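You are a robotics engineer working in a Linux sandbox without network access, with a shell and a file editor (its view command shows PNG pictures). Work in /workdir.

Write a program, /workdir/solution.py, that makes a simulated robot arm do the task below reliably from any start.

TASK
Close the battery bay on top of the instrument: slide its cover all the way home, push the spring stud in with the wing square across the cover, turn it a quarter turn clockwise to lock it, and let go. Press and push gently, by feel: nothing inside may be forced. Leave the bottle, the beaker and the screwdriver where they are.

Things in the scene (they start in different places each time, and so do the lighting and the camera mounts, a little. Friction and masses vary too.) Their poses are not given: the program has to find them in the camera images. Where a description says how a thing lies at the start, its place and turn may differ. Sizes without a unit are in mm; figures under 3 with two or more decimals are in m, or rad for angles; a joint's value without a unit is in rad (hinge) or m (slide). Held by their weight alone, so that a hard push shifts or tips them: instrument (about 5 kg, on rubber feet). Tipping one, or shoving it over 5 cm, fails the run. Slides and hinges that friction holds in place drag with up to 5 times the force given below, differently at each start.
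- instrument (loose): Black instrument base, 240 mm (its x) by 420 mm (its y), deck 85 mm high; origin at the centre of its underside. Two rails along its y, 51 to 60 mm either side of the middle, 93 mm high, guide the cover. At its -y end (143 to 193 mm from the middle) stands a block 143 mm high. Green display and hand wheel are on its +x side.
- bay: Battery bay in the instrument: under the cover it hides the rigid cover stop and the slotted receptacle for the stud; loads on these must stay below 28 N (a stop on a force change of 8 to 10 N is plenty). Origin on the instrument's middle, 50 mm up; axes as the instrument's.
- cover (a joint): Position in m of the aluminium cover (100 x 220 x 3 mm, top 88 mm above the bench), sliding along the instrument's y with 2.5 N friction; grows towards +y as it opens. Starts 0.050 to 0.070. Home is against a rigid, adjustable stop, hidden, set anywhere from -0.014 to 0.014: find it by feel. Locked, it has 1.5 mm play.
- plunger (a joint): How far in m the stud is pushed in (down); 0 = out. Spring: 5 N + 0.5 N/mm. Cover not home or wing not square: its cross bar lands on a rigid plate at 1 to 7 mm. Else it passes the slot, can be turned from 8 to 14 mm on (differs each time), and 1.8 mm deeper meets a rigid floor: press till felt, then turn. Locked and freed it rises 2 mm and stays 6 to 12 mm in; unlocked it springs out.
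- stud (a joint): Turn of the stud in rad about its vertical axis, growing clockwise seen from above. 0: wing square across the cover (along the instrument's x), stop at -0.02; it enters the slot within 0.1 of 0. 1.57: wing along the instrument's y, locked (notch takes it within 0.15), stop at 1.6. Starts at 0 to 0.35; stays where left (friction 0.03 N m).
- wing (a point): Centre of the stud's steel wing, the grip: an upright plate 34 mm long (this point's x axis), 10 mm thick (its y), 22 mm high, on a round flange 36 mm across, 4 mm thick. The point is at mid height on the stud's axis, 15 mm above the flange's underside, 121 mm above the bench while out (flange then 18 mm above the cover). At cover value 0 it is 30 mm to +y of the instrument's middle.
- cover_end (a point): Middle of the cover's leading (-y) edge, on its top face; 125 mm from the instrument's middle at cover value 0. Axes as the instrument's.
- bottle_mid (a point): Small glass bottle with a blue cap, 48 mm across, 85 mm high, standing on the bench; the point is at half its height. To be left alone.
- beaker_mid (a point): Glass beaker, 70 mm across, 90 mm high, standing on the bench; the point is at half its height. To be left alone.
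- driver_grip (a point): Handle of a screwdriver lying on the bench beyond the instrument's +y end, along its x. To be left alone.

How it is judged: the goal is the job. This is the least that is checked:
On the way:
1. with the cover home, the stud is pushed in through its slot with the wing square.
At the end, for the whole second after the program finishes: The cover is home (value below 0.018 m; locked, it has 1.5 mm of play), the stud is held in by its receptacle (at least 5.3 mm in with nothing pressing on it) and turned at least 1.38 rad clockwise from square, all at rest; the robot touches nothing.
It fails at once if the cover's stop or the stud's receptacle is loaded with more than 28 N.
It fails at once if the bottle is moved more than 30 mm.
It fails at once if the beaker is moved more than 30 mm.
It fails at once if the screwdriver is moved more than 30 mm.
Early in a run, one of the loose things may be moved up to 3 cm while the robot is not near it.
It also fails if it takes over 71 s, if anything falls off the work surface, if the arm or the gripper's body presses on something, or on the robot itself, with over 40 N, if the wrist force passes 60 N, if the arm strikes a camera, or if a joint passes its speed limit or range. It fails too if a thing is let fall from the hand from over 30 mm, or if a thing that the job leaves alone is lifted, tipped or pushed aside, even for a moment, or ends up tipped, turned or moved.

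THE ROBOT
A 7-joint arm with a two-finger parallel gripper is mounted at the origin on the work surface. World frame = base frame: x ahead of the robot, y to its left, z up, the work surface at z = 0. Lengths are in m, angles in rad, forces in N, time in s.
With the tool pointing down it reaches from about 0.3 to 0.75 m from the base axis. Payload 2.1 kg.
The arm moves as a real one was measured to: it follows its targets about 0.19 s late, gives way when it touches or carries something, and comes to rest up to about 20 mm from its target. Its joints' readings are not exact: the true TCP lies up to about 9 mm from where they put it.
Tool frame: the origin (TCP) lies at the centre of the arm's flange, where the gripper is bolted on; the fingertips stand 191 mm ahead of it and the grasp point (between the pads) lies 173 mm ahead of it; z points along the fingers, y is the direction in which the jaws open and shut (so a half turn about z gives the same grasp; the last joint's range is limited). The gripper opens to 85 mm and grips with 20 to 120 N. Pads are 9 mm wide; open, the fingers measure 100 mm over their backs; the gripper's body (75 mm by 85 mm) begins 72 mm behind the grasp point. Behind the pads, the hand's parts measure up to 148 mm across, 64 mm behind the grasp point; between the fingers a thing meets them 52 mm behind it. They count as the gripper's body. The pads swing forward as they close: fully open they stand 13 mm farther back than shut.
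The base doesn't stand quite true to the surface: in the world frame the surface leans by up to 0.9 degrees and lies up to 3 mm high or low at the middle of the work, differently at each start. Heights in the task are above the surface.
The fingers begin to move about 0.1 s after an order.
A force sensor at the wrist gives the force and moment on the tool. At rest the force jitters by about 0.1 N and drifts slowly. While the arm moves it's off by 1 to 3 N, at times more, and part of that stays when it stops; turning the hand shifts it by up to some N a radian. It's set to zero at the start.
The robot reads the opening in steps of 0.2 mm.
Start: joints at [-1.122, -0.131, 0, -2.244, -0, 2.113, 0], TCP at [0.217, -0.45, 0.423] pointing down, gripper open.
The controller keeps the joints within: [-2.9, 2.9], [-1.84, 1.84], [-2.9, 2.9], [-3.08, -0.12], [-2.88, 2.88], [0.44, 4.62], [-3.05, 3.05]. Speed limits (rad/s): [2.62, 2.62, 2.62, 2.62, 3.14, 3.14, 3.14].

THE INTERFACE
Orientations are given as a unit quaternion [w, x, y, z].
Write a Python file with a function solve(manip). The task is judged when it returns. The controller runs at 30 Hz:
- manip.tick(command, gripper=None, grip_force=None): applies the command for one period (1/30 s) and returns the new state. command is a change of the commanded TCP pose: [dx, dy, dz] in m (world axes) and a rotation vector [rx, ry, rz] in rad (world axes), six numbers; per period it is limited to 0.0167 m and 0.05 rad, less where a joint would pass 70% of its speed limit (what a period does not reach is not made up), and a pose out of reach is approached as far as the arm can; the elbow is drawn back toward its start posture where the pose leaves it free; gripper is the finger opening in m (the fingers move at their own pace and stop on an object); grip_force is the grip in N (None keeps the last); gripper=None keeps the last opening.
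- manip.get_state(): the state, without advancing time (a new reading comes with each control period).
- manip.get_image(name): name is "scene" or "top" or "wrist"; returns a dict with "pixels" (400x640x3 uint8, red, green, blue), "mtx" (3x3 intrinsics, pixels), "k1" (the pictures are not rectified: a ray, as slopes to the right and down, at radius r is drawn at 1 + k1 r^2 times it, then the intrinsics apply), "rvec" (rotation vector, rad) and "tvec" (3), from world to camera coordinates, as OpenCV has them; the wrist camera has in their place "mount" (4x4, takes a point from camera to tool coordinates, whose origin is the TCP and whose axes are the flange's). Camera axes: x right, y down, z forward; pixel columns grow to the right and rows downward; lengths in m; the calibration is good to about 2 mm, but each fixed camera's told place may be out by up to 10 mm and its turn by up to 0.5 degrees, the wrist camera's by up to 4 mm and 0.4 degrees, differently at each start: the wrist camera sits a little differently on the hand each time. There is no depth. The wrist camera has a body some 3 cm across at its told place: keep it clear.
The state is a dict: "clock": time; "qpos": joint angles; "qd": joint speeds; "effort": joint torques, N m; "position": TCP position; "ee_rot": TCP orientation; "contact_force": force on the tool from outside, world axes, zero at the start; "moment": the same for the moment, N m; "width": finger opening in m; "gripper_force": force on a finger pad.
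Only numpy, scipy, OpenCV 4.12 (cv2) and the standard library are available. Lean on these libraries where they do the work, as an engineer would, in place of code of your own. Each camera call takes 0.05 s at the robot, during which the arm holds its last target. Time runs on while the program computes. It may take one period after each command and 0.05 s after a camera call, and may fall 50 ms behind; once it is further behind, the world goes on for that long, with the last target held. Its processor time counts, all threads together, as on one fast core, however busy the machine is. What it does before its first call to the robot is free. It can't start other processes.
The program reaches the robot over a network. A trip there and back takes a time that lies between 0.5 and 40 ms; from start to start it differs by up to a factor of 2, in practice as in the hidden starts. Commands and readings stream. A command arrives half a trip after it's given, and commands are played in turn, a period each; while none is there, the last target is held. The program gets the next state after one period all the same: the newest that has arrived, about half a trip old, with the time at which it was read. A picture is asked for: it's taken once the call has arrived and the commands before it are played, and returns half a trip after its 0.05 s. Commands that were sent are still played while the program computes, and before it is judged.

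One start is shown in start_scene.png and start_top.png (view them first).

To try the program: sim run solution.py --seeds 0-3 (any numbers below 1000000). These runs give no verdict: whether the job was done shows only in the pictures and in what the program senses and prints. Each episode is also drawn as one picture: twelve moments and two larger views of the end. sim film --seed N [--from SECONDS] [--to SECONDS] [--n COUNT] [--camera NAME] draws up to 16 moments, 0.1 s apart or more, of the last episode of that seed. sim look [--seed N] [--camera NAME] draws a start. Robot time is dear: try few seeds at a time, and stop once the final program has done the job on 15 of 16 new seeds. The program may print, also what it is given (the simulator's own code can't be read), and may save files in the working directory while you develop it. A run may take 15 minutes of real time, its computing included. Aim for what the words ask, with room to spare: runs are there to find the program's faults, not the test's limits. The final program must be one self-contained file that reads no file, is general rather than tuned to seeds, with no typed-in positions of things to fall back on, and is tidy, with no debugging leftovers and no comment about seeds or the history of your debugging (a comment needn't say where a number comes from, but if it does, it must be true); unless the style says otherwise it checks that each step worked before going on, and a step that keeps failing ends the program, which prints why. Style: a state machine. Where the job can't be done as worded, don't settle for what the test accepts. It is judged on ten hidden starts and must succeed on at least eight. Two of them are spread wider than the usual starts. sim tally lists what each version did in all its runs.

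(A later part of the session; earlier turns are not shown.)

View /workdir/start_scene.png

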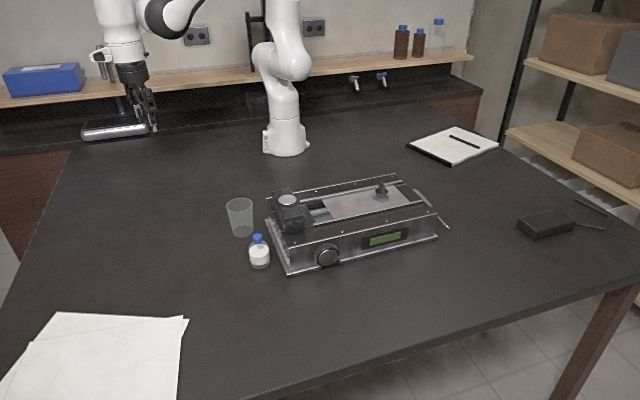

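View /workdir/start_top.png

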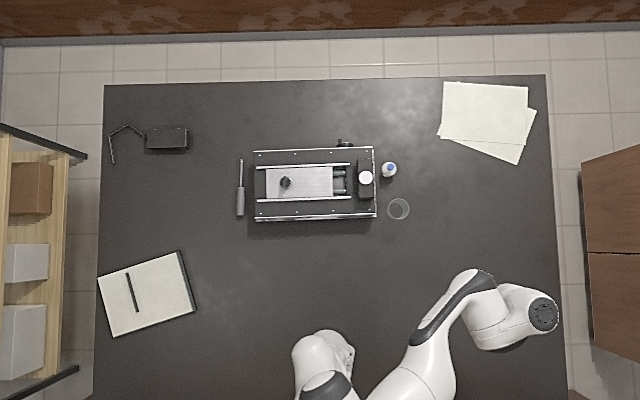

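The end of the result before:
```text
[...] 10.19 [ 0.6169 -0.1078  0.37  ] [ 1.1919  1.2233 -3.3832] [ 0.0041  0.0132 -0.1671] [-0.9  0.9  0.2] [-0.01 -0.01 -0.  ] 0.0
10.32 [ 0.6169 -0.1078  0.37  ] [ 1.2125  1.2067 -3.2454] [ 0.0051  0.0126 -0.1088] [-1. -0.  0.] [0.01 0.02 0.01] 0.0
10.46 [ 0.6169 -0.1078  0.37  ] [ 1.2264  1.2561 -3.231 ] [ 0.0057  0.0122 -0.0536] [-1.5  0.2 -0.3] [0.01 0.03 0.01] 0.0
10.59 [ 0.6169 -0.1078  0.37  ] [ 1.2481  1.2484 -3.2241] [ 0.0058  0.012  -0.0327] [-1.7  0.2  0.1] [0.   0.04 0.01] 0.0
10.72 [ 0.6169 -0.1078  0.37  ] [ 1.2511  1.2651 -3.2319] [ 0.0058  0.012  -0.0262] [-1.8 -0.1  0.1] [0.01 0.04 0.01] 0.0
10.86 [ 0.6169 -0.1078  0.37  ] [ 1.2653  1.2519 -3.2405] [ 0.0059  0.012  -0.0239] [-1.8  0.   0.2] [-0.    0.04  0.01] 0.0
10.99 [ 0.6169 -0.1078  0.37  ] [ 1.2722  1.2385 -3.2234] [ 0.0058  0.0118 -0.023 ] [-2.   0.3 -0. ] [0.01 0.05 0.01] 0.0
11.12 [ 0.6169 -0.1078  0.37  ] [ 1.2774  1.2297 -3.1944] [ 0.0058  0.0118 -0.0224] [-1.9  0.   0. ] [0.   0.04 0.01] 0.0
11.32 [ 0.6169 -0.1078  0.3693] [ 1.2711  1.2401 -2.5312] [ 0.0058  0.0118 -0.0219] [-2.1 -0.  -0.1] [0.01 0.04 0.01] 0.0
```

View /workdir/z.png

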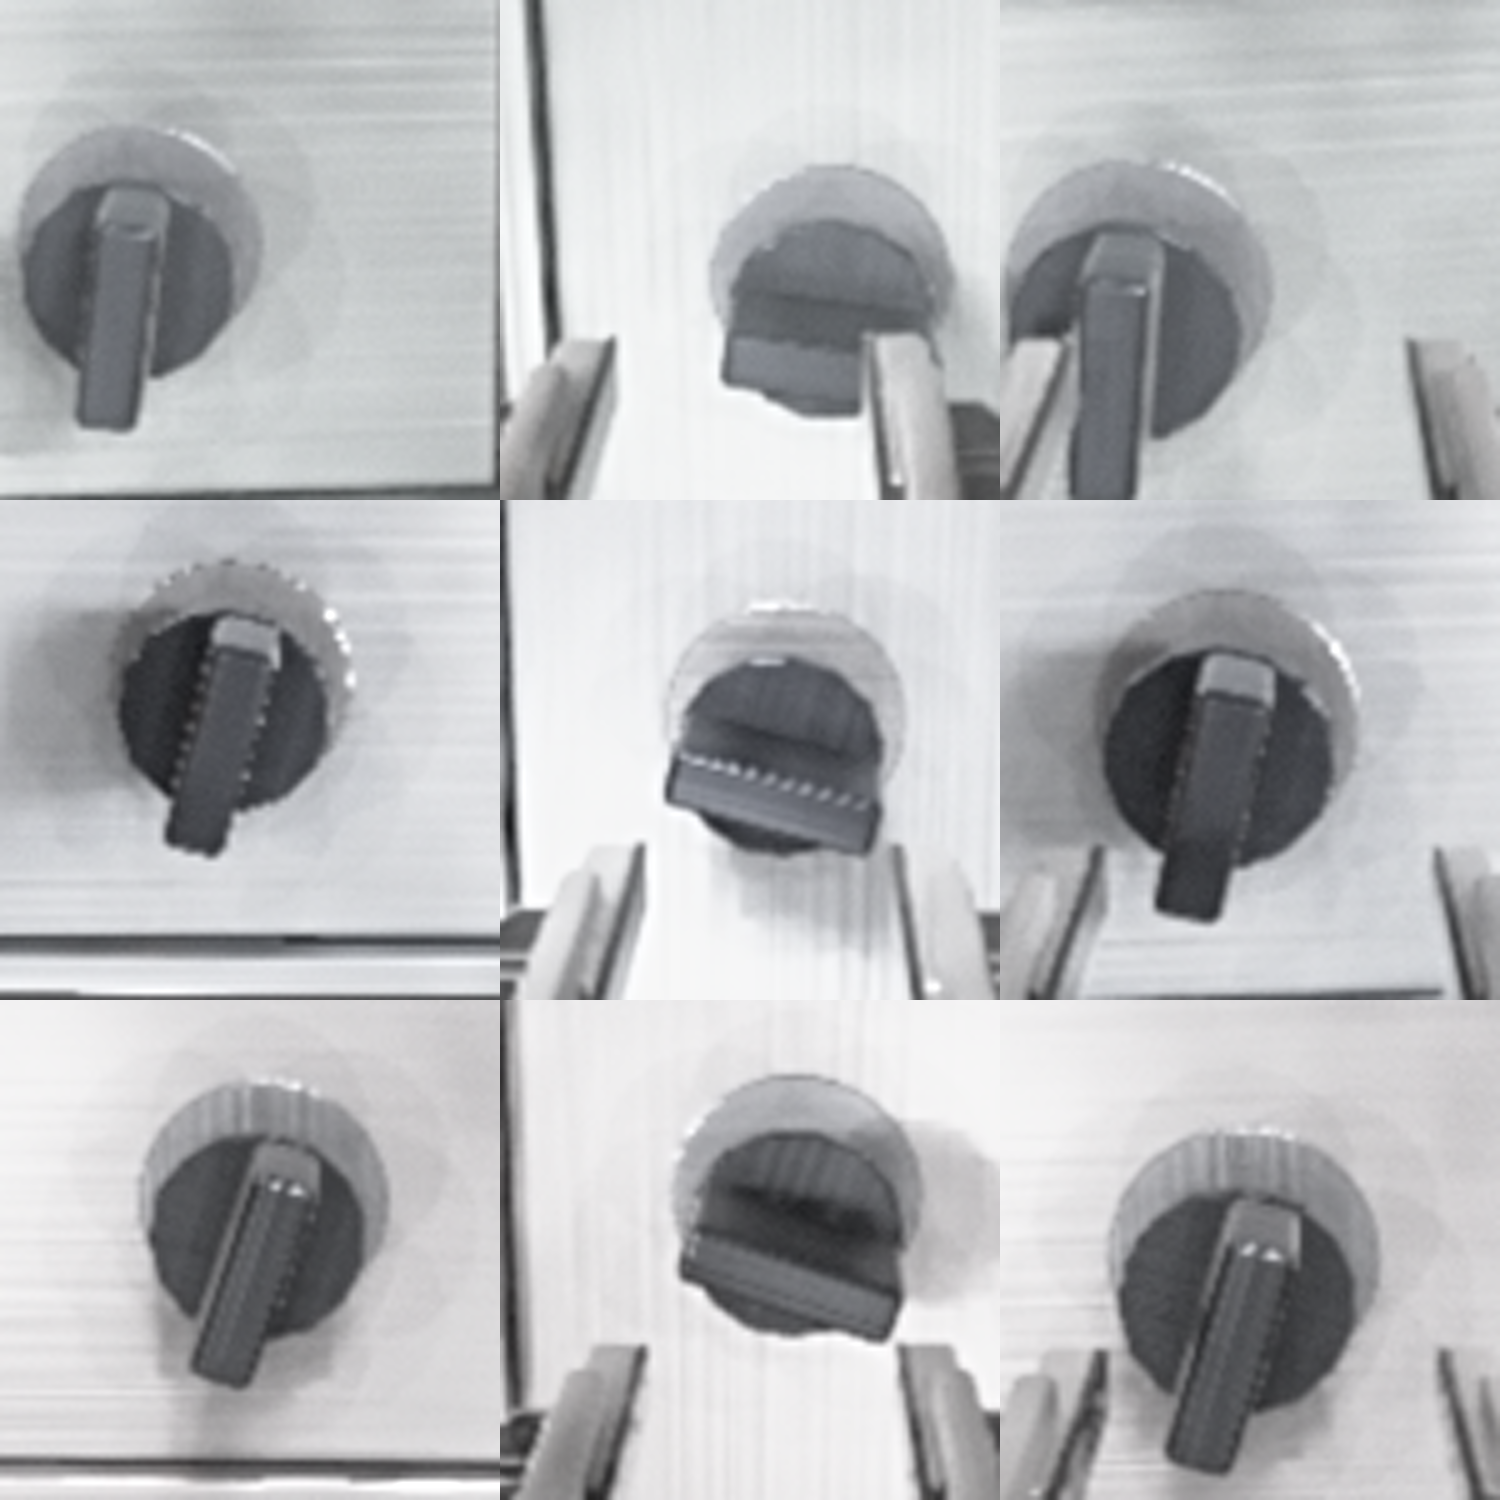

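```bash
cd /workdir; cat > part1.py <<'E'
"""Close the instrument's battery bay: slide the cover home, push the stud in, lock it.

The top camera finds the instrument, the wrist camera measures it, and the rest is done
by feel with the wing held between the pads. A state machine (class Job) runs the steps.

The "cover frame" has the instrument's axes and lies at bench level on the stud's axis.
"""
from collections import Counter, deque

import cv2
import numpy as np
from scipy.ndimage import gaussian_filter1d, map_coordinates
from scipy.optimize import least_squares
from scipy.spatial.transform import Rotation

DT = 1 / 30

# The instrument, in the cover frame (m).
COVER_TOP, COVER_HALF_WIDTH = 0.088, 0.050
COVER_FRONT, COVER_BACK = -0.155, 0.065
RAIL_TOP, RAIL_INNER, RAIL_OUTER = 0.093, 0.051, 0.060
FLANGE_TOP, FLANGE_RADIUS = 0.110, 0.018
WING_TOP, WING_THICKNESS = 0.132, 0.010


class StepFailed(Exception):
    """A step did not do what it should have; the message says why."""


def about_z(angle):
    return Rotation.from_rotvec([0, 0, angle])


def wrap(angle, period=2 * np.pi):
    return (angle + period / 2) % period - period / 2


class Pose:
    """A rigid transform."""

    def __init__(self, pos, rot):
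        self.pos, self.rot = np.array(pos, float), rot

    def __mul__(self, other):
        return Pose(self.apply(other.pos), self.rot * other.rot)

    def inv(self):
        return Pose(-self.rot.inv().apply(self.pos), self.rot.inv())

    def apply(self, points):
        return np.asarray(points) @ self.rot.as_matrix().T + self.pos

    def nudged(self, twist):
        """This pose shifted by twist[:3] and turned by twist[3:], in its own axes."""
        return self * Pose(twist[:3], Rotation.from_rotvec(twist[3:]))

    def yaw(self):
        x, y, _ = self.rot.apply([1, 0, 0])
        return np.arctan2(y, x)


def tcp_pose(state):
    return Pose(state["position"], Rotation.from_quat(np.roll(state["ee_rot"], -1)))


# ----------------------------------------------------------------------------- vision

class View:
    """A grey picture with the camera's calibration and told pose."""

    FINGER_ROW = 236    # in wrist pictures the hand shows below this row

    def __init__(self, image, state):
        self.grey = cv2.cvtColor(image["pixels"], cv2.COLOR_RGB2GRAY).astype(np.float32)
        self.mtx, self.k1 = np.array(image["mtx"]), image["k1"]
        if "mount" in image:
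            mount = np.array(image["mount"])
            self.camera = tcp_pose(state) * Pose(mount[:3, 3], Rotation.from_matrix(mount[:3, :3]))
            self.grey = self.grey[:self.FINGER_ROW]
        else:
            self.camera = Pose(np.ravel(image["tvec"]),
                               Rotation.from_rotvec(np.ravel(image["rvec"]))).inv()

    def project(self, frame, points, mount_error=np.zeros(6)):
        """Pixels of points given in `frame`."""
        local = (self.camera.nudged(mount_error).inv() * frame).apply(points)
        slopes = local[..., :2] / local[..., 2:]
        slopes = slopes * (1 + self.k1 * (slopes ** 2).sum(-1, keepdims=True))
        return slopes * np.diag(self.mtx)[:2] + self.mtx[:2, 2]

    def plan(self, frame, xs, ys, z, mount_error=np.zeros(6)):
        """The picture redrawn on a level grid in `frame` (rows: xs); NaN where unseen."""
        x, y = np.meshgrid(xs, ys, indexing="ij")
        pixels = self.project(frame, np.stack([x, y, np.full_like(x, z)], -1), mount_error)
        return cv2.remap(self.grey, pixels.astype(np.float32), None, cv2.INTER_LINEAR,
                         borderValue=np.nan)


def cover_template(step, with_block):
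    """Plan of what is bright on the deck; returns it with its first cell's (x, y)."""
    xs = np.arange(-0.1, 0.1 + step / 2, step)
    ys = np.arange(-0.3 if with_block else -0.18, 0.11, step)
    x, y = np.meshgrid(xs, ys, indexing="ij")
    cover = (abs(x) < COVER_HALF_WIDTH) & (y > COVER_FRONT) & (y < COVER_BACK)
    stud = np.hypot(x, y) < FLANGE_RADIUS
    rails = (abs(x) > RAIL_INNER) & (abs(x) < RAIL_OUTER) & (y > -0.205)
    disc_on_block = np.hypot(x, y + 0.26) < 0.023
    bright = cover & ~stud | rails | disc_on_block
    return cv2.GaussianBlur(bright.astype(np.float32), (0, 0), 0.8), (xs[0], ys[0])


def match_cover(view, around, reach, turns, step, with_block):
    """Best match of the deck's plan within `reach` of a pose: (score, cover frame)."""
    template, corner = cover_template(step, with_block)
    margin = int(reach / step)
    xs, ys = (start + step * np.arange(-margin, size + margin)
              for start, size in zip(corner, template.shape))
    best = (-1.0, around)
    for turn in turns:
        frame = around * Pose(np.zeros(3), about_z(turn))
        plan = view.plan(frame, xs, ys, COVER_TOP)
        if np.isnan(plan).all():
            continue
        plan = np.nan_to_num(plan, nan=np.nanmedian(plan))
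        scores = cv2.matchTemplate(plan, template, cv2.TM_CCOEFF_NORMED)
        _, score, _, (col, row) = cv2.minMaxLoc(scores)
        if score > best[0]:
            best = (score, frame.nudged([(row - margin) * step, (col - margin) * step, 0, 0, 0, 0]))
    return best


def model_edges():
    """Points on the rails' outer edges and the cover's ends, with bright-to-dark normals."""
    points, normals = [], []
    for side in (-1, 1):
        for y in np.linspace(-0.13, 0.085, 44):
            points.append([side * RAIL_OUTER, y, RAIL_TOP])
            normals.append([side, 0, 0])
    for y, side in ((COVER_FRONT, -1), (COVER_BACK, 1)):
        for x in np.linspace(-0.042, 0.042, 24):
            points.append([x, y, COVER_TOP])
            normals.append([0, side, 0])
    return np.array(points), np.array(normals, float)


def find_edges(view, frame, mount_error, reach):
    """Look for each model edge within `reach` pixels: (model points, pixels, pixel normals)."""
    points, normals = model_edges()
    pixels = view.project(frame, points, mount_error)
    along = view.project(frame, points + 0.001 * np.cross(normals, [0, 0, 1]), mount_error) - pixels
    across = along[:, ::-1] * [1, -1] / np.linalg.norm(along, axis=1, keepdims=True)
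    outward = view.project(frame, points + 0.001 * normals, mount_error) - pixels
    across *= np.sign((across * outward).sum(1, keepdims=True))
    offsets = np.arange(-reach - 1, reach + 1.01, 0.1)
    samples = pixels[:, None] + offsets[:, None] * across[:, None]
    profiles = map_coordinates(view.grey, [samples[..., 1], samples[..., 0]], order=1, cval=np.nan)
    fall = -gaussian_filter1d(profiles, 7, axis=1, order=1) / 0.1
    seen = ~np.isnan(fall).any(1)
    fall = np.nan_to_num(fall)
    shift = offsets[fall.argmax(1)]
    good = seen & (fall.max(1) > 10) & (abs(shift) < reach)
    return points[good], (pixels + shift[:, None] * across)[good], across[good]


def fit_cover(views, guess):
    """Fit the cover frame and the wrist camera's mounting error to the edges in `views`.

    Views taken with the hand turned about its own axis tell the two apart.
    """
    spread = np.array([0.05, 0.05, 0.02, 0.015, 0.015, 0.2] + [0.0025] * 3 + [0.004] * 3)
    pixel_noise = 0.7

    def misses(x, edges):
        frame = guess.nudged(x[:6])
        return np.concatenate([((view.project(frame, points, x[6:]) - pixels) * across).sum(1)
                               for view, (points, pixels, across) in zip(views, edges)])

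    def cost(x, edges):
        miss = misses(x, edges) / pixel_noise
        return np.r_[miss / (1 + miss ** 2) ** 0.25, x / spread]

    x = np.zeros(12)
    for reach in (14, 8, 3, 2):
        edges = [find_edges(view, guess.nudged(x[:6]), x[6:], reach) for view in views]
        x = least_squares(cost, x, x_scale=spread, args=(edges,), max_nfev=10).x
    for points, _, _ in edges:
        counts = [np.sum(points[:, 0] == RAIL_OUTER), np.sum(points[:, 0] == -RAIL_OUTER),
                  np.sum(points[:, 2] == COVER_TOP)]
        if min(counts) < 8:
            raise StepFailed("the rails and the cover's ends are not all in the wrist picture")
    miss = np.median(abs(misses(x, edges)))
    if miss > 0.6:
        raise StepFailed(f"the cover's edges miss the model by {miss:.1f} pixels")
    return guess.nudged(x[:6]), x[6:]


def wing_turn(views, cover, mount_error, turns, height=WING_TOP):
    """Which of the clockwise `turns` lines up best with the wing's long edges."""
    xs, ys = np.linspace(-0.012, 0.012, 25), np.linspace(-0.008, 0.008, 33)
    scores = np.zeros(len(turns))
    for i, turn in enumerate(turns):
        frame = cover * Pose(np.zeros(3), about_z(-turn))
        for view in views:
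            profile = np.log(view.plan(frame, xs, ys, height, mount_error) + 20).mean(0)
            scores[i] += np.sum(np.diff(profile) ** 2)
    if np.isnan(scores).any():
        raise StepFailed("the wing is not in the wrist picture")
    return turns[gaussian_filter1d(scores, 2, mode="nearest").argmax()]
E
cat > an2.py <<'E'
from part1 import *
import pickle,glob,time
np.set_printoptions(precision=2,suppress=True,linewidth=200)
View.FINGER_ROW=246
for f in sorted(glob.glob('data/w_*')):
  d=pickle.load(open(f,'rb'));t=time.time()
  top=View(d['top'],None)
  A=Pose([.5,0,0],about_z(0))
  s,c=match_cover(top,A,.5,np.radians(np.arange(0,360,4)),.005,True)
  s2,_=match_cover(top,c.nudged([0,-.09,0,0,0,np.pi]),.1,np.radians(np.arange(-8,8,2)),.005,True)
  print('top',s,s2,c.pos*1000,c.yaw(),time.time()-t)
  vs=[View(*x) for x in d['shots']]
  s,c=match_cover(vs[0],c,.06,np.radians(np.arange(-12,12.1,1.5)),.002,False);print(s,c.pos*1000,c.yaw(),time.time()-t)
  for idx in ([0],[0,2]):
    try:
      c2,m=fit_cover([vs[i] for i in idx],c);print(idx,c2.pos*1000,c2.rot.as_euler('xyz',degrees=True),m*1000,time.time()-t)
    except StepFailed as e: print(e)
  print([wing_turn([vs[i]],c2,m,np.arange(-.7,2.4,.02)) for i in (0,)])
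  for i in (1,2,3):
    v=View(*d['shots'][i]); v.grey=cv2.cvtColor(d['shots'][i][0]['pixels'],cv2.COLOR_RGB2GRAY).astype(np.float32)
    p,px,a=find_edges(v,c2,m,3); r=((v.project(c2,p,m)-px)*a).sum(1)
    print(i,[round(np.median(r[k]),2) for k in (p[:,0]==.06,p[:,0]==-.06,p[:,1]==COVER_FRONT,p[:,1]==COVER_BACK) if k.any()],wing_turn([v],c2,m,np.arange(-.7,2.4,.02)))
E
python3 an2.py
```

```text
top 0.8644691109657288 0.7668536305427551 [458.55 253.39   0.  ] 0.27925268031909267 1.4446542263031006
0.8972460031509399 [481.38 224.57   0.  ] 0.27925268031909267 1.690469741821289
the rails and the cover's ends are not all in the wrist picture
the rails and the cover's ends are not all in the wrist picture
Traceback (most recent call last):
  File "/workdir/an2.py", line 18, in <module>
    print([wing_turn([vs[i]],c2,m,np.arange(-.7,2.4,.02)) for i in (0,)])
                             ^^
NameError: name 'c2' is not defined. Did you mean: 'cv2'?
```

```bash
cd /workdir; sed -i 's/FINGER_ROW=246/FINGER_ROW=290/; s/(\[0\],\[0,2\])/([0],[0,1,2,3])/' an2.py; python3 an2.py
```

```text
top 0.8644691109657288 0.7668536305427551 [458.55 253.39   0.  ] 0.27925268031909267 1.1710972785949707
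0.8913151621818542 [480.22 224.57   0.  ] 0.30543261909900765 1.393611192703247
[0] [476.51 225.1    4.12] [-0.78  0.87 16.53] [-0.   -0.01  0.06 -1.06  0.95  0.23] 1.4821579456329346
[0, 1, 2, 3] [471.78 231.14   1.58] [ 0.05  0.57 16.57] [-1.33 -2.6   0.39  2.14 20.24  5.31] 1.7760794162750244
[np.float64(0.12000000000000077)]
1 [np.float64(0.2), np.float64(0.1), np.float64(-0.05), np.float64(-0.1)] 0.12000000000000077
2 [np.float64(0.1), np.float64(0.2), np.float64(0.0)] 0.1600000000000008
3 [np.float64(0.4), np.float64(0.2), np.float64(0.1), np.float64(-0.3)] 0.1400000000000008
top 0.8235220909118652 0.7196750640869141 [495.3    1.71   0.  ] -0.3490658503988658 1.1585180759429932
0.8853922486305237 [494.63 -10.92   0.  ] -0.37524578917878076 1.3732986450195312
[0] [491.64  -8.63   1.98] [ -0.28   0.64 -21.03] [-0.   -0.    0.03 -0.8   0.32  0.08] 1.4682061672210693
[0, 1, 2, 3] [488.68  -4.32  -0.28] [  0.45   0.53 -21.08] [-3.59 -2.77  0.29  4.77 14.69  6.63] 1.7306861877441406
[np.float64(0.2800000000000009)]
1 [np.float64(-0.05), np.float64(0.1), np.float64(-0.15), np.float64(-0.15)] 0.24000000000000088
2 [np.float64(0.2), np.float64(0.2), np.float64(-0.8), np.float64(0.0)] 0.2600000000000009
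3 [np.float64(0.2), np.float64(0.1), np.float64(0.0), np.float64(-0.4)] 0.10000000000000075
top 0.8587291836738586 0.777638852596283 [ 614.49 -112.21    0.  ] -0.8377580409572788 1.0530424118041992
0.8860605955123901 [ 616.58 -126.48    0.  ] -0.8377580409572788 1.262176275253296
[0] [ 614.79 -121.31    7.5 ] [ -0.3    0.08 -47.63] [-0.01 -0.02  0.12 -0.09  0.35  0.1 ] 1.3493733406066895
[0, 1, 2, 3] [ 613.84 -114.44    6.44] [  0.73   0.82 -47.68] [-4.16  0.86 -0.58 15.52 18.4   7.81] 1.6364965438842773
[np.float64(0.32000000000000095)]
1 [np.float64(0.0), np.float64(0.1), np.float64(-0.15), np.float64(-0.1)] 0.32000000000000095
2 [np.float64(0.2), np.float64(0.3), np.float64(0.0)] 0.2600000000000009
3 [np.float64(0.35), np.float64(-0.05), np.float64(0.2), np.float64(-0.3)] 1.540000000000002
```

```bash
cd /workdir; sed -i 's/\[0.0025\] \* 3 + \[0.004\] \* 3/[0.0025] * 3 + [0.008] * 3/' part1.py
cat > part2.py <<'E'


# -------------------------------------------------------------------------------- arm

class Arm:
    """Moves the point between the fingertips, in the axes of `frame`.

    Its orientation is counted from "pointing down", so yaw 0 has the jaws along the frame's y.
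    A slow integrator (the trim) takes out what friction and load leave of the error.
    """

    GRIP = Pose([0, 0, 0.183], Rotation.from_rotvec([np.pi, 0, 0]))
    LAG_TICKS = 6
    TRIM_GAIN = 2.0     # 1/s
    TRIM_LIMIT = np.array([0.03] * 3 + [0.15] * 3)

    def __init__(self, manip):
        self.manip = manip
        self.state = manip.get_state()
        self.command = tcp_pose(self.state)
        self.goal = self.command * self.GRIP
        self.past_goals = deque([self.goal], maxlen=self.LAG_TICKS)
        self.trim = np.zeros(6)
        self.frame = Pose(np.zeros(3), Rotation.identity())
        self.raw_loads = deque([np.zeros(6)], maxlen=4)
        self.zero, self.zero_yaw = np.zeros(6), 0.0
        self.turning_bias = np.zeros(3)

    @property
    def clock(self):
        return self.state["clock"]

    @property
    def width(self):
        return self.state["width"]

    def pose(self):
        """The measured pose in the world."""
        return tcp_pose(self.state) * self.GRIP

    def position(self):
        """The measured position in the frame."""
        return self.frame.inv().apply(self.pose().pos)

    def yaw(self):
        """The measured yaw in the frame."""
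        return (self.frame.inv() * self.pose()).yaw()

    def error(self, goal):
        pose = self.pose()
        return np.r_[goal.pos - pose.pos, (goal.rot * pose.rot.inv()).as_rotvec()]

    def force(self):
        """The smoothed force on the tool in the frame's axes, less the sensor's bias."""
        turned = about_z(self.pose().yaw() - self.zero_yaw).apply(self.turning_bias)
        force = np.mean(self.raw_loads, 0)[:3] - self.zero[:3] - (turned - self.turning_bias)
        return self.frame.rot.inv().apply(force)

    def torque(self):
        """The smoothed moment about the tool's axis, counter-clockwise seen from above."""
        return (np.mean(self.raw_loads, 0)[3:] - self.zero[3:]) @ self.pose().rot.apply([0, 0, 1])

    def tick(self, hold=(1, 1, 1), gripper=None, grip_force=None):
        """Command the goal for one period; `hold` marks the frame's axes to trim along."""
        error = self.error(self.past_goals[0])
        error[:3] = self.frame.rot.apply(self.frame.rot.inv().apply(error[:3]) * hold)
        self.trim = np.clip(self.trim + self.TRIM_GAIN * DT * error,
                            -self.TRIM_LIMIT, self.TRIM_LIMIT)
        self.past_goals.append(self.goal)
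        target = Pose(self.goal.pos + self.trim[:3],
                      Rotation.from_rotvec(self.trim[3:]) * self.goal.rot) * self.GRIP.inv()
        shift = target.pos - self.command.pos
        turn = (target.rot * self.command.rot.inv()).as_rotvec()
        shift *= 0.016 / max(0.016, np.linalg.norm(shift))
        turn *= 0.048 / max(0.048, np.linalg.norm(turn))
        self.command = Pose(self.command.pos + shift, Rotation.from_rotvec(turn) * self.command.rot)
        self.state = self.manip.tick(np.r_[shift, turn], gripper, grip_force)
        self.raw_loads.append(np.r_[self.state["contact_force"], self.state["moment"]])

    def drive(self, velocity=(0, 0, 0), spin=0.0, hold=(0, 0, 0), **gripper):
        """One period with the goal moving at a velocity and a spin about the frame's z."""
        self.goal = Pose(self.goal.pos + self.frame.rot.apply(velocity) * DT,
                         Rotation.from_rotvec(self.frame.rot.apply([0, 0, spin * DT])) * self.goal.rot)
        self.tick(hold, **gripper)

    def move(self, position, yaw, speed=0.25, max_force=None, gripper=None):
        """Glide to a place in the frame, then wait until the hand has arrived."""
        start, end = self.goal, self.frame * Pose(position, about_z(yaw))
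        shift, turn = end.pos - start.pos, (end.rot * start.rot.inv()).as_rotvec()
        duration = max(0.5, np.linalg.norm(shift) / speed, np.linalg.norm(turn) / 0.9)
        count = int(duration / DT)
        for i in range(1, count + int(1.5 / DT)):
            s = min(i / count, 1.0)
            s = s * s * (3 - 2 * s)
            self.goal = Pose(start.pos + s * shift, Rotation.from_rotvec(s * turn) * start.rot)
            self.tick(gripper=gripper)
            if max_force and np.linalg.norm(self.force()) > max_force:
                self.relax()
                raise StepFailed("the hand met something on its way")
            error = self.error(end)
            if (i > count + 10 and np.linalg.norm(error[:3]) < 0.001
                    and np.linalg.norm(error[3:]) < 0.012):
                return
        if np.linalg.norm(error[:3]) > 0.008 or np.linalg.norm(error[3:]) > 0.06:
            raise StepFailed("the arm did not reach its target")

    def relax(self):
        """Make the place where the hand is its goal."""
        self.goal = Pose(self.pose().pos, self.goal.rot)
        self.past_goals.extend([self.goal] * self.LAG_TICKS)

    def rest(self, seconds):
        """Keep the command still; returns the mean of the raw force and moment."""
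        loads = []
        for _ in range(int(seconds / DT)):
            self.state = self.manip.tick(np.zeros(6))
            loads.append(np.r_[self.state["contact_force"], self.state["moment"]])
        self.raw_loads.extend(loads)
        return np.mean(loads[len(loads) // 3:], 0)

    def tare(self, learn_turn=False):
        """Zero the sensor in free air.

        Part of its bias turns with the hand. With `learn_turn`, that part is worked out from
        this zero and the one before, which must have been taken at a quite different yaw.
        """
        zero, yaw = self.rest(0.3), self.pose().yaw()
        if learn_turn:
            change = np.eye(2) - about_z(self.zero_yaw - yaw).as_matrix()[:2, :2]
            self.turning_bias = np.r_[np.linalg.solve(change, (zero - self.zero)[:2]), 0]
        else:
            self.turning_bias = about_z(yaw - self.zero_yaw).apply(self.turning_bias)
        self.zero, self.zero_yaw = zero, yaw

    def look(self, camera):
        image = self.manip.get_image(camera)
        self.rest(2 * DT)
        return View(image, self.state)


# -------------------------------------------------------------------------------- job

LOOK_HEIGHT, GRIP_HEIGHT = 0.19, FLANGE_TOP + 0.014
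LOOK_OFFSET = 0.04              # hand ahead of the stud, to keep the fingers out of the picture
OPENING, GRIP_FORCE = 0.034, 60.0
SQUARE, LOCKED = 0.02, 1.57     # stud turns, clockwise
SPRING_PRELOAD, SPRING_RATE = 5.0, 500.0
GIVE = 0.002                    # m/s per N with which the hand yields to a force
TIME_LIMIT = 68.0


def yielding(excess):
    """Velocity that eases off an unwanted force."""
    return np.clip(GIVE * np.asarray(excess), -0.012, 0.012)


class Job:
    """The state machine. Each state does one step, checks it and returns the next state."""

    MAX_FAILURES = 3

    def __init__(self, manip):
        self.arm = Arm(manip)
        self.cover = None       # the cover frame, as last seen
        self.heading = 0.0      # hand's yaw in the cover frame with the wing square: 0 or pi
        self.mount_error = np.zeros(6)
        self.turn = 0.0         # the wing's turn, as last seen
        self.out_height = 0.0   # the hand's height with the stud out

    def run(self):
        state, failures = self.locate, Counter()
        while state is not None:
            name = state.__name__
            try:
                state = state()
            except StepFailed as why:
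                print(f"{self.arm.clock:5.1f} s  {name} failed: {why}")
                failures[name] += 1
                if failures[name] >= self.MAX_FAILURES or self.arm.clock > TIME_LIMIT - 15:
                    print(f"Giving up: {name} keeps failing or time is short.")
                    self.let_go()
                    return
                state = self.locate if name == "locate" else self.back_off

    def report(self, text):
        print(f"{self.arm.clock:5.1f} s  {text}")

    def set_cover(self, cover):
        self.cover = self.arm.frame = cover

    def hand_turn(self):
        """The hand's clockwise turn from square."""
        return wrap(self.heading - self.arm.yaw())

    def go_to_viewpoint(self, turn):
        """Hover near the stud; one place serves for the hand both square and turned."""
        offset = about_z(self.heading).apply([LOOK_OFFSET, -LOOK_OFFSET, LOOK_HEIGHT])
        self.arm.move(offset, self.heading - turn, gripper=0.085)

    def let_go(self):
        """Open the jaws and lift the hand clear, if it is down at the stud."""
        arm = self.arm
        if self.cover is None or arm.position()[2] > LOOK_HEIGHT - 0.02:
            return
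        for _ in range(int(0.5 / DT)):
            arm.drive(yielding(arm.force()), gripper=OPENING)
        arm.trim[:3] += arm.goal.pos - arm.pose().pos
        arm.relax()
        for _ in range(int(1.0 / DT)):
            arm.drive([0, 0, 0.06], hold=(1, 1, 1))

    # States.

    def locate(self):
        """Find the instrument in the top picture."""
        middle_of_reach = Pose([0.5, 0, 0], Rotation.identity())
        score, cover = match_cover(self.arm.look("top"), middle_of_reach, 0.5,
                                   np.radians(np.arange(0, 360, 5)), 0.005, with_block=True)
        if score < 0.55:
            raise StepFailed(f"no instrument in the top picture (match {score:.2f})")
        self.set_cover(cover)
        # Of the two equal grasps, take the one that keeps the last joint near mid range.
        bearing = np.arctan2(cover.pos[1], cover.pos[0])
        self.heading = 0.0 if np.cos(bearing - cover.yaw() + LOCKED / 2) > 0 else np.pi
        self.report(f"instrument found (match {score:.2f})")
        self.arm.move([0, 0, LOOK_HEIGHT + 0.05], self.heading)
        return self.survey

    def sight_cover(self):
        """Find the cover in a wrist picture taken from where the hand is."""
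        view = self.arm.look("wrist")
        score, cover = match_cover(view, self.cover, 0.08, np.radians(np.arange(-14, 15, 2)),
                                   0.0025, with_block=False)
        if score < 0.6:
            raise StepFailed(f"no cover in the wrist picture (match {score:.2f})")
        return view, cover

    def survey(self):
        """Measure the stud's place and turn with the hand at two yaws."""
        arm = self.arm
        self.set_cover(self.sight_cover()[1])
        self.go_to_viewpoint(LOCKED)
        arm.tare()
        turned = arm.look("wrist")
        self.go_to_viewpoint(0.0)
        arm.tare(learn_turn=True)
        square, guess = self.sight_cover()
        cover, self.mount_error = fit_cover([square, turned], guess)
        self.set_cover(cover)
        self.turn = wing_turn([square, turned], cover, self.mount_error, np.arange(-0.2, 1.8, 0.02))
        self.report(f"stud at {np.round(cover.pos[:2], 3)}, turned {self.turn:.2f} rad")
        return self.grasp

    def grasp(self):
        """Take the wing as it stands."""
        arm, yaw = self.arm, self.heading - self.turn
        arm.move([0, 0, WING_TOP + 0.025], yaw, speed=0.08, gripper=OPENING)
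        arm.tare()
        arm.move([0, 0, GRIP_HEIGHT], yaw, speed=0.035, max_force=7.0)
        arm.tare()
        for _ in range(int(0.8 / DT)):
            arm.drive(gripper=0.0, grip_force=GRIP_FORCE)
        self.check_grip()
        self.report(f"wing held, jaws {arm.width * 1000:.1f} mm apart")
        return self.square

    def check_grip(self):
        if abs(self.arm.width - WING_THICKNESS) > 0.003:
            raise StepFailed(f"the jaws are {self.arm.width * 1000:.1f} mm apart, not on the wing")

    def turn_wing(self, turn, press):
        """Turn the held wing, yielding sideways and pressing down with `press` newtons."""
        arm = self.arm
        remaining = turn - wrap(self.heading - (arm.frame.inv() * arm.goal).yaw())
        deadline = arm.clock + abs(remaining) / 0.5 + 2.5
        speed = 0.0
        while abs(remaining) > 1e-3 or abs(self.hand_turn() - turn) > 0.012:
            speed = min(speed + 1.5 * DT, 0.5, 0.05 + 2.5 * abs(remaining))
            step = np.clip(remaining, -speed * DT, speed * DT)
            remaining -= step
            arm.drive(yielding(arm.force() - [0, 0, press]), -step / DT)
            if abs(arm.torque()) > 0.6 or arm.clock > deadline:
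                break
        if abs(self.hand_turn() - turn) > 0.06:
            raise StepFailed(f"the stud stuck at {self.hand_turn():.2f} rad, short of {turn:.2f}")
        self.check_grip()

    def square(self):
        """Turn the wing square across the cover."""
        self.turn_wing(SQUARE, press=0.0)
        self.report(f"wing square ({self.hand_turn():.3f} rad)")
        return self.slide

    def slide(self):
        """Push the cover along until the force rises above its drag and it moves no more."""
        arm = self.arm
        start, deadline = arm.position()[1], arm.clock + 14
        drags, drag = [], 12.5
        while True:
            force, travel = arm.force(), start - arm.position()[1]
            if 0.008 < travel < 0.03:
                drags.append(force[1])
                drag = np.median(drags) if len(drags) > 10 else drag
            if force[1] > drag + 8:
                break
            if travel > 0.1 or arm.clock > deadline:
                raise StepFailed("the cover did not reach its stop")
            velocity = yielding(force)
            velocity[1] = -0.018 if travel < 0.03 or force[1] < drag + 3 else -0.01
            arm.drive(velocity)
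        self.report(f"cover home after {travel * 1000:.0f} mm, drag {drag:.1f} N")
        for _ in range(int(1.3 / DT)):
            arm.drive(yielding(arm.force() - [0, 3, 0]))
        self.check_grip()
        return self.press

    def spring_force(self):
        return SPRING_PRELOAD + SPRING_RATE * max(self.depth(), 0.0)

    def depth(self):
        return self.out_height - self.arm.position()[2]

    def press(self):
        """Push the stud down until the force rises above the spring's."""
        arm = self.arm
        self.out_height, deadline = arm.position()[2], arm.clock + 7
        while arm.force()[2] < self.spring_force() + 6:
            if self.depth() > 0.022 or arm.clock > deadline:
                raise StepFailed("the stud met no floor")
            velocity = yielding(arm.force() - [0, 2, 0])
            velocity[2] = -0.009
            arm.drive(velocity)
        if self.depth() < 0.0085:
            raise StepFailed(f"the stud landed on the plate, {self.depth() * 1000:.1f} mm in")
        self.report(f"stud on its floor, {self.depth() * 1000:.1f} mm in")
        return self.lock

    def lock(self):
        """Give the stud its quarter turn while keeping it on the floor."""
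        self.turn_wing(LOCKED, press=self.spring_force() + 4)
        self.report(f"stud turned to {self.hand_turn():.2f} rad")
        return self.release

    def release(self):
        """Ease off, feel that the stud stays in, and let go."""
        arm = self.arm
        for _ in range(int(2.0 / DT)):
            arm.drive(yielding(arm.force()))
        depth = self.depth()
        self.report(f"stud stays {depth * 1000:.1f} mm in with {arm.force()[2]:.1f} N on it")
        if depth < 0.004:
            raise StepFailed("the stud sprang out again")
        self.set_cover(self.cover.nudged([0, arm.position()[1], 0, 0, 0, 0]))
        self.let_go()
        return self.verify

    def verify(self):
        """See that the wing lies along the cover."""
        self.go_to_viewpoint(LOCKED)
        view = self.arm.look("wrist")
        turn = wing_turn([view], self.cover, self.mount_error, np.arange(-0.2, 1.8, 0.02),
                         height=WING_TOP - 0.009)
        if turn < 1.42:
            raise StepFailed(f"the wing is seen at {turn:.2f} rad")
        self.report(f"locked: the wing is seen at {turn:.2f} rad")
        return None

    def back_off(self):
        """After a failure: let go and start again from a fresh look."""
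        self.let_go()
        return self.locate


def solve(manip):
    Job(manip).run()
E
cat > dbg.py <<'E'


import pickle,time,sys
_solve=solve
def solve(manip):
    log=[];views=[]
    job=Job(manip);arm=job.arm
    class M:
        def tick(s,*a,**k):
            st=manip.tick(*a,**k)
            f=sys._getframe(1);n=''
            while f:
                if f.f_code.co_name=='run' and 'name' in f.f_locals: n=f.f_locals['name'];break
                f=f.f_back
            log.append((n,st,arm.command.pos,arm.command.rot.as_quat(),arm.frame.pos,arm.frame.rot.as_quat(),arm.force(),arm.torque(),arm.trim.copy()))
            return st
        def get_image(s,n):
            im=manip.get_image(n);views.append((n,im,arm.state));return im
    arm.manip=M()
    try: job.run()
    finally:
        print('mount',np.round(job.mount_error*1000,1),'bias',arm.turning_bias.round(1))
        c=job.cover
        name=f'data/r_{time.time_ns()}.pkl';print(name)
        pickle.dump(dict(log=log,views=views,mount=job.mount_error,cover=(c.pos,c.rot.as_quat())),open(name,'wb'))
E
cat > an3.py <<'E'
import sys,pickle,numpy as np
from part1 import *
d=pickle.load(open(sys.argv[1],'rb'));names=sys.argv[2].split(',');k=int(sys.argv[3])
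G=Pose([0,0,.183],Rotation.from_rotvec([np.pi,0,0]))
f=lambda v,w=6,p=1:' '.join(f'{x:{w}.{p}f}' for x in v)
print('state t | pos mm | cmd pos | rot mrad | trim rot | F | tq | Mxy(grip) | w')
for n,s,cp,cq,fp,fq,F,T,tr in [l for l in d['log'] if l[0] in names][::k]:
    fr=Pose(fp,Rotation.from_quat(fq)).inv();p=fr*tcp_pose(s)*G;c=fr*Pose(cp,Rotation.from_quat(cq))*G
    print(n[:5],f"{s['clock']:5.1f}|",f(p.pos*1e3),'|',f(c.pos*1e3),'|',f(p.rot.as_euler('xyz')*1e3,5,0),'|',f(fr.rot.apply(tr[3:])*1e3,4,0),'|',f(F,5),f'|{T:5.2f}|',f(fr.rot.apply(s['moment']),5,2),f"|{s['width']*1e3:.1f} {s['gripper_force']:.0f}")
E
cat part1.py part2.py > solution.py; cat solution.py dbg.py > test.py; sim run test.py --seeds 2
```

```text
seed 2: ran (43.11 s, 0.53 s of it while the program computed)
  peaks (forces smoothed over 0.04 s; joint_speed as a share of its limit): {'wrist_N': 21.25, 'joint_speed': 0.44}
  printed:
      0.1 s  instrument found (match 0.82)
     11.4 s  stud at [ 0.487 -0.007], turned 0.26 rad
     17.7 s  wing held, jaws 7.1 mm apart
     18.9 s  wing square (0.025 rad)
     26.0 s  cover home after 73 mm, drag 12.0 N
     32.4 s  stud on its floor, 16.0 mm in
     36.2 s  stud turned to 1.57 rad
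     38.2 s  stud stays 11.8 mm in with 3.2 N on it
     41.8 s  locked: the wing is seen at 1.60 rad
    mount [  3.8  -6.   -1.6  -8.2 -11.5  -5.8] bias [ 1.6 -0.   0. ]
    data/r_1799215361083931050.pkl
seed 2 drawn, picture: /workdir/pics/film_6_2.png
1 run
```

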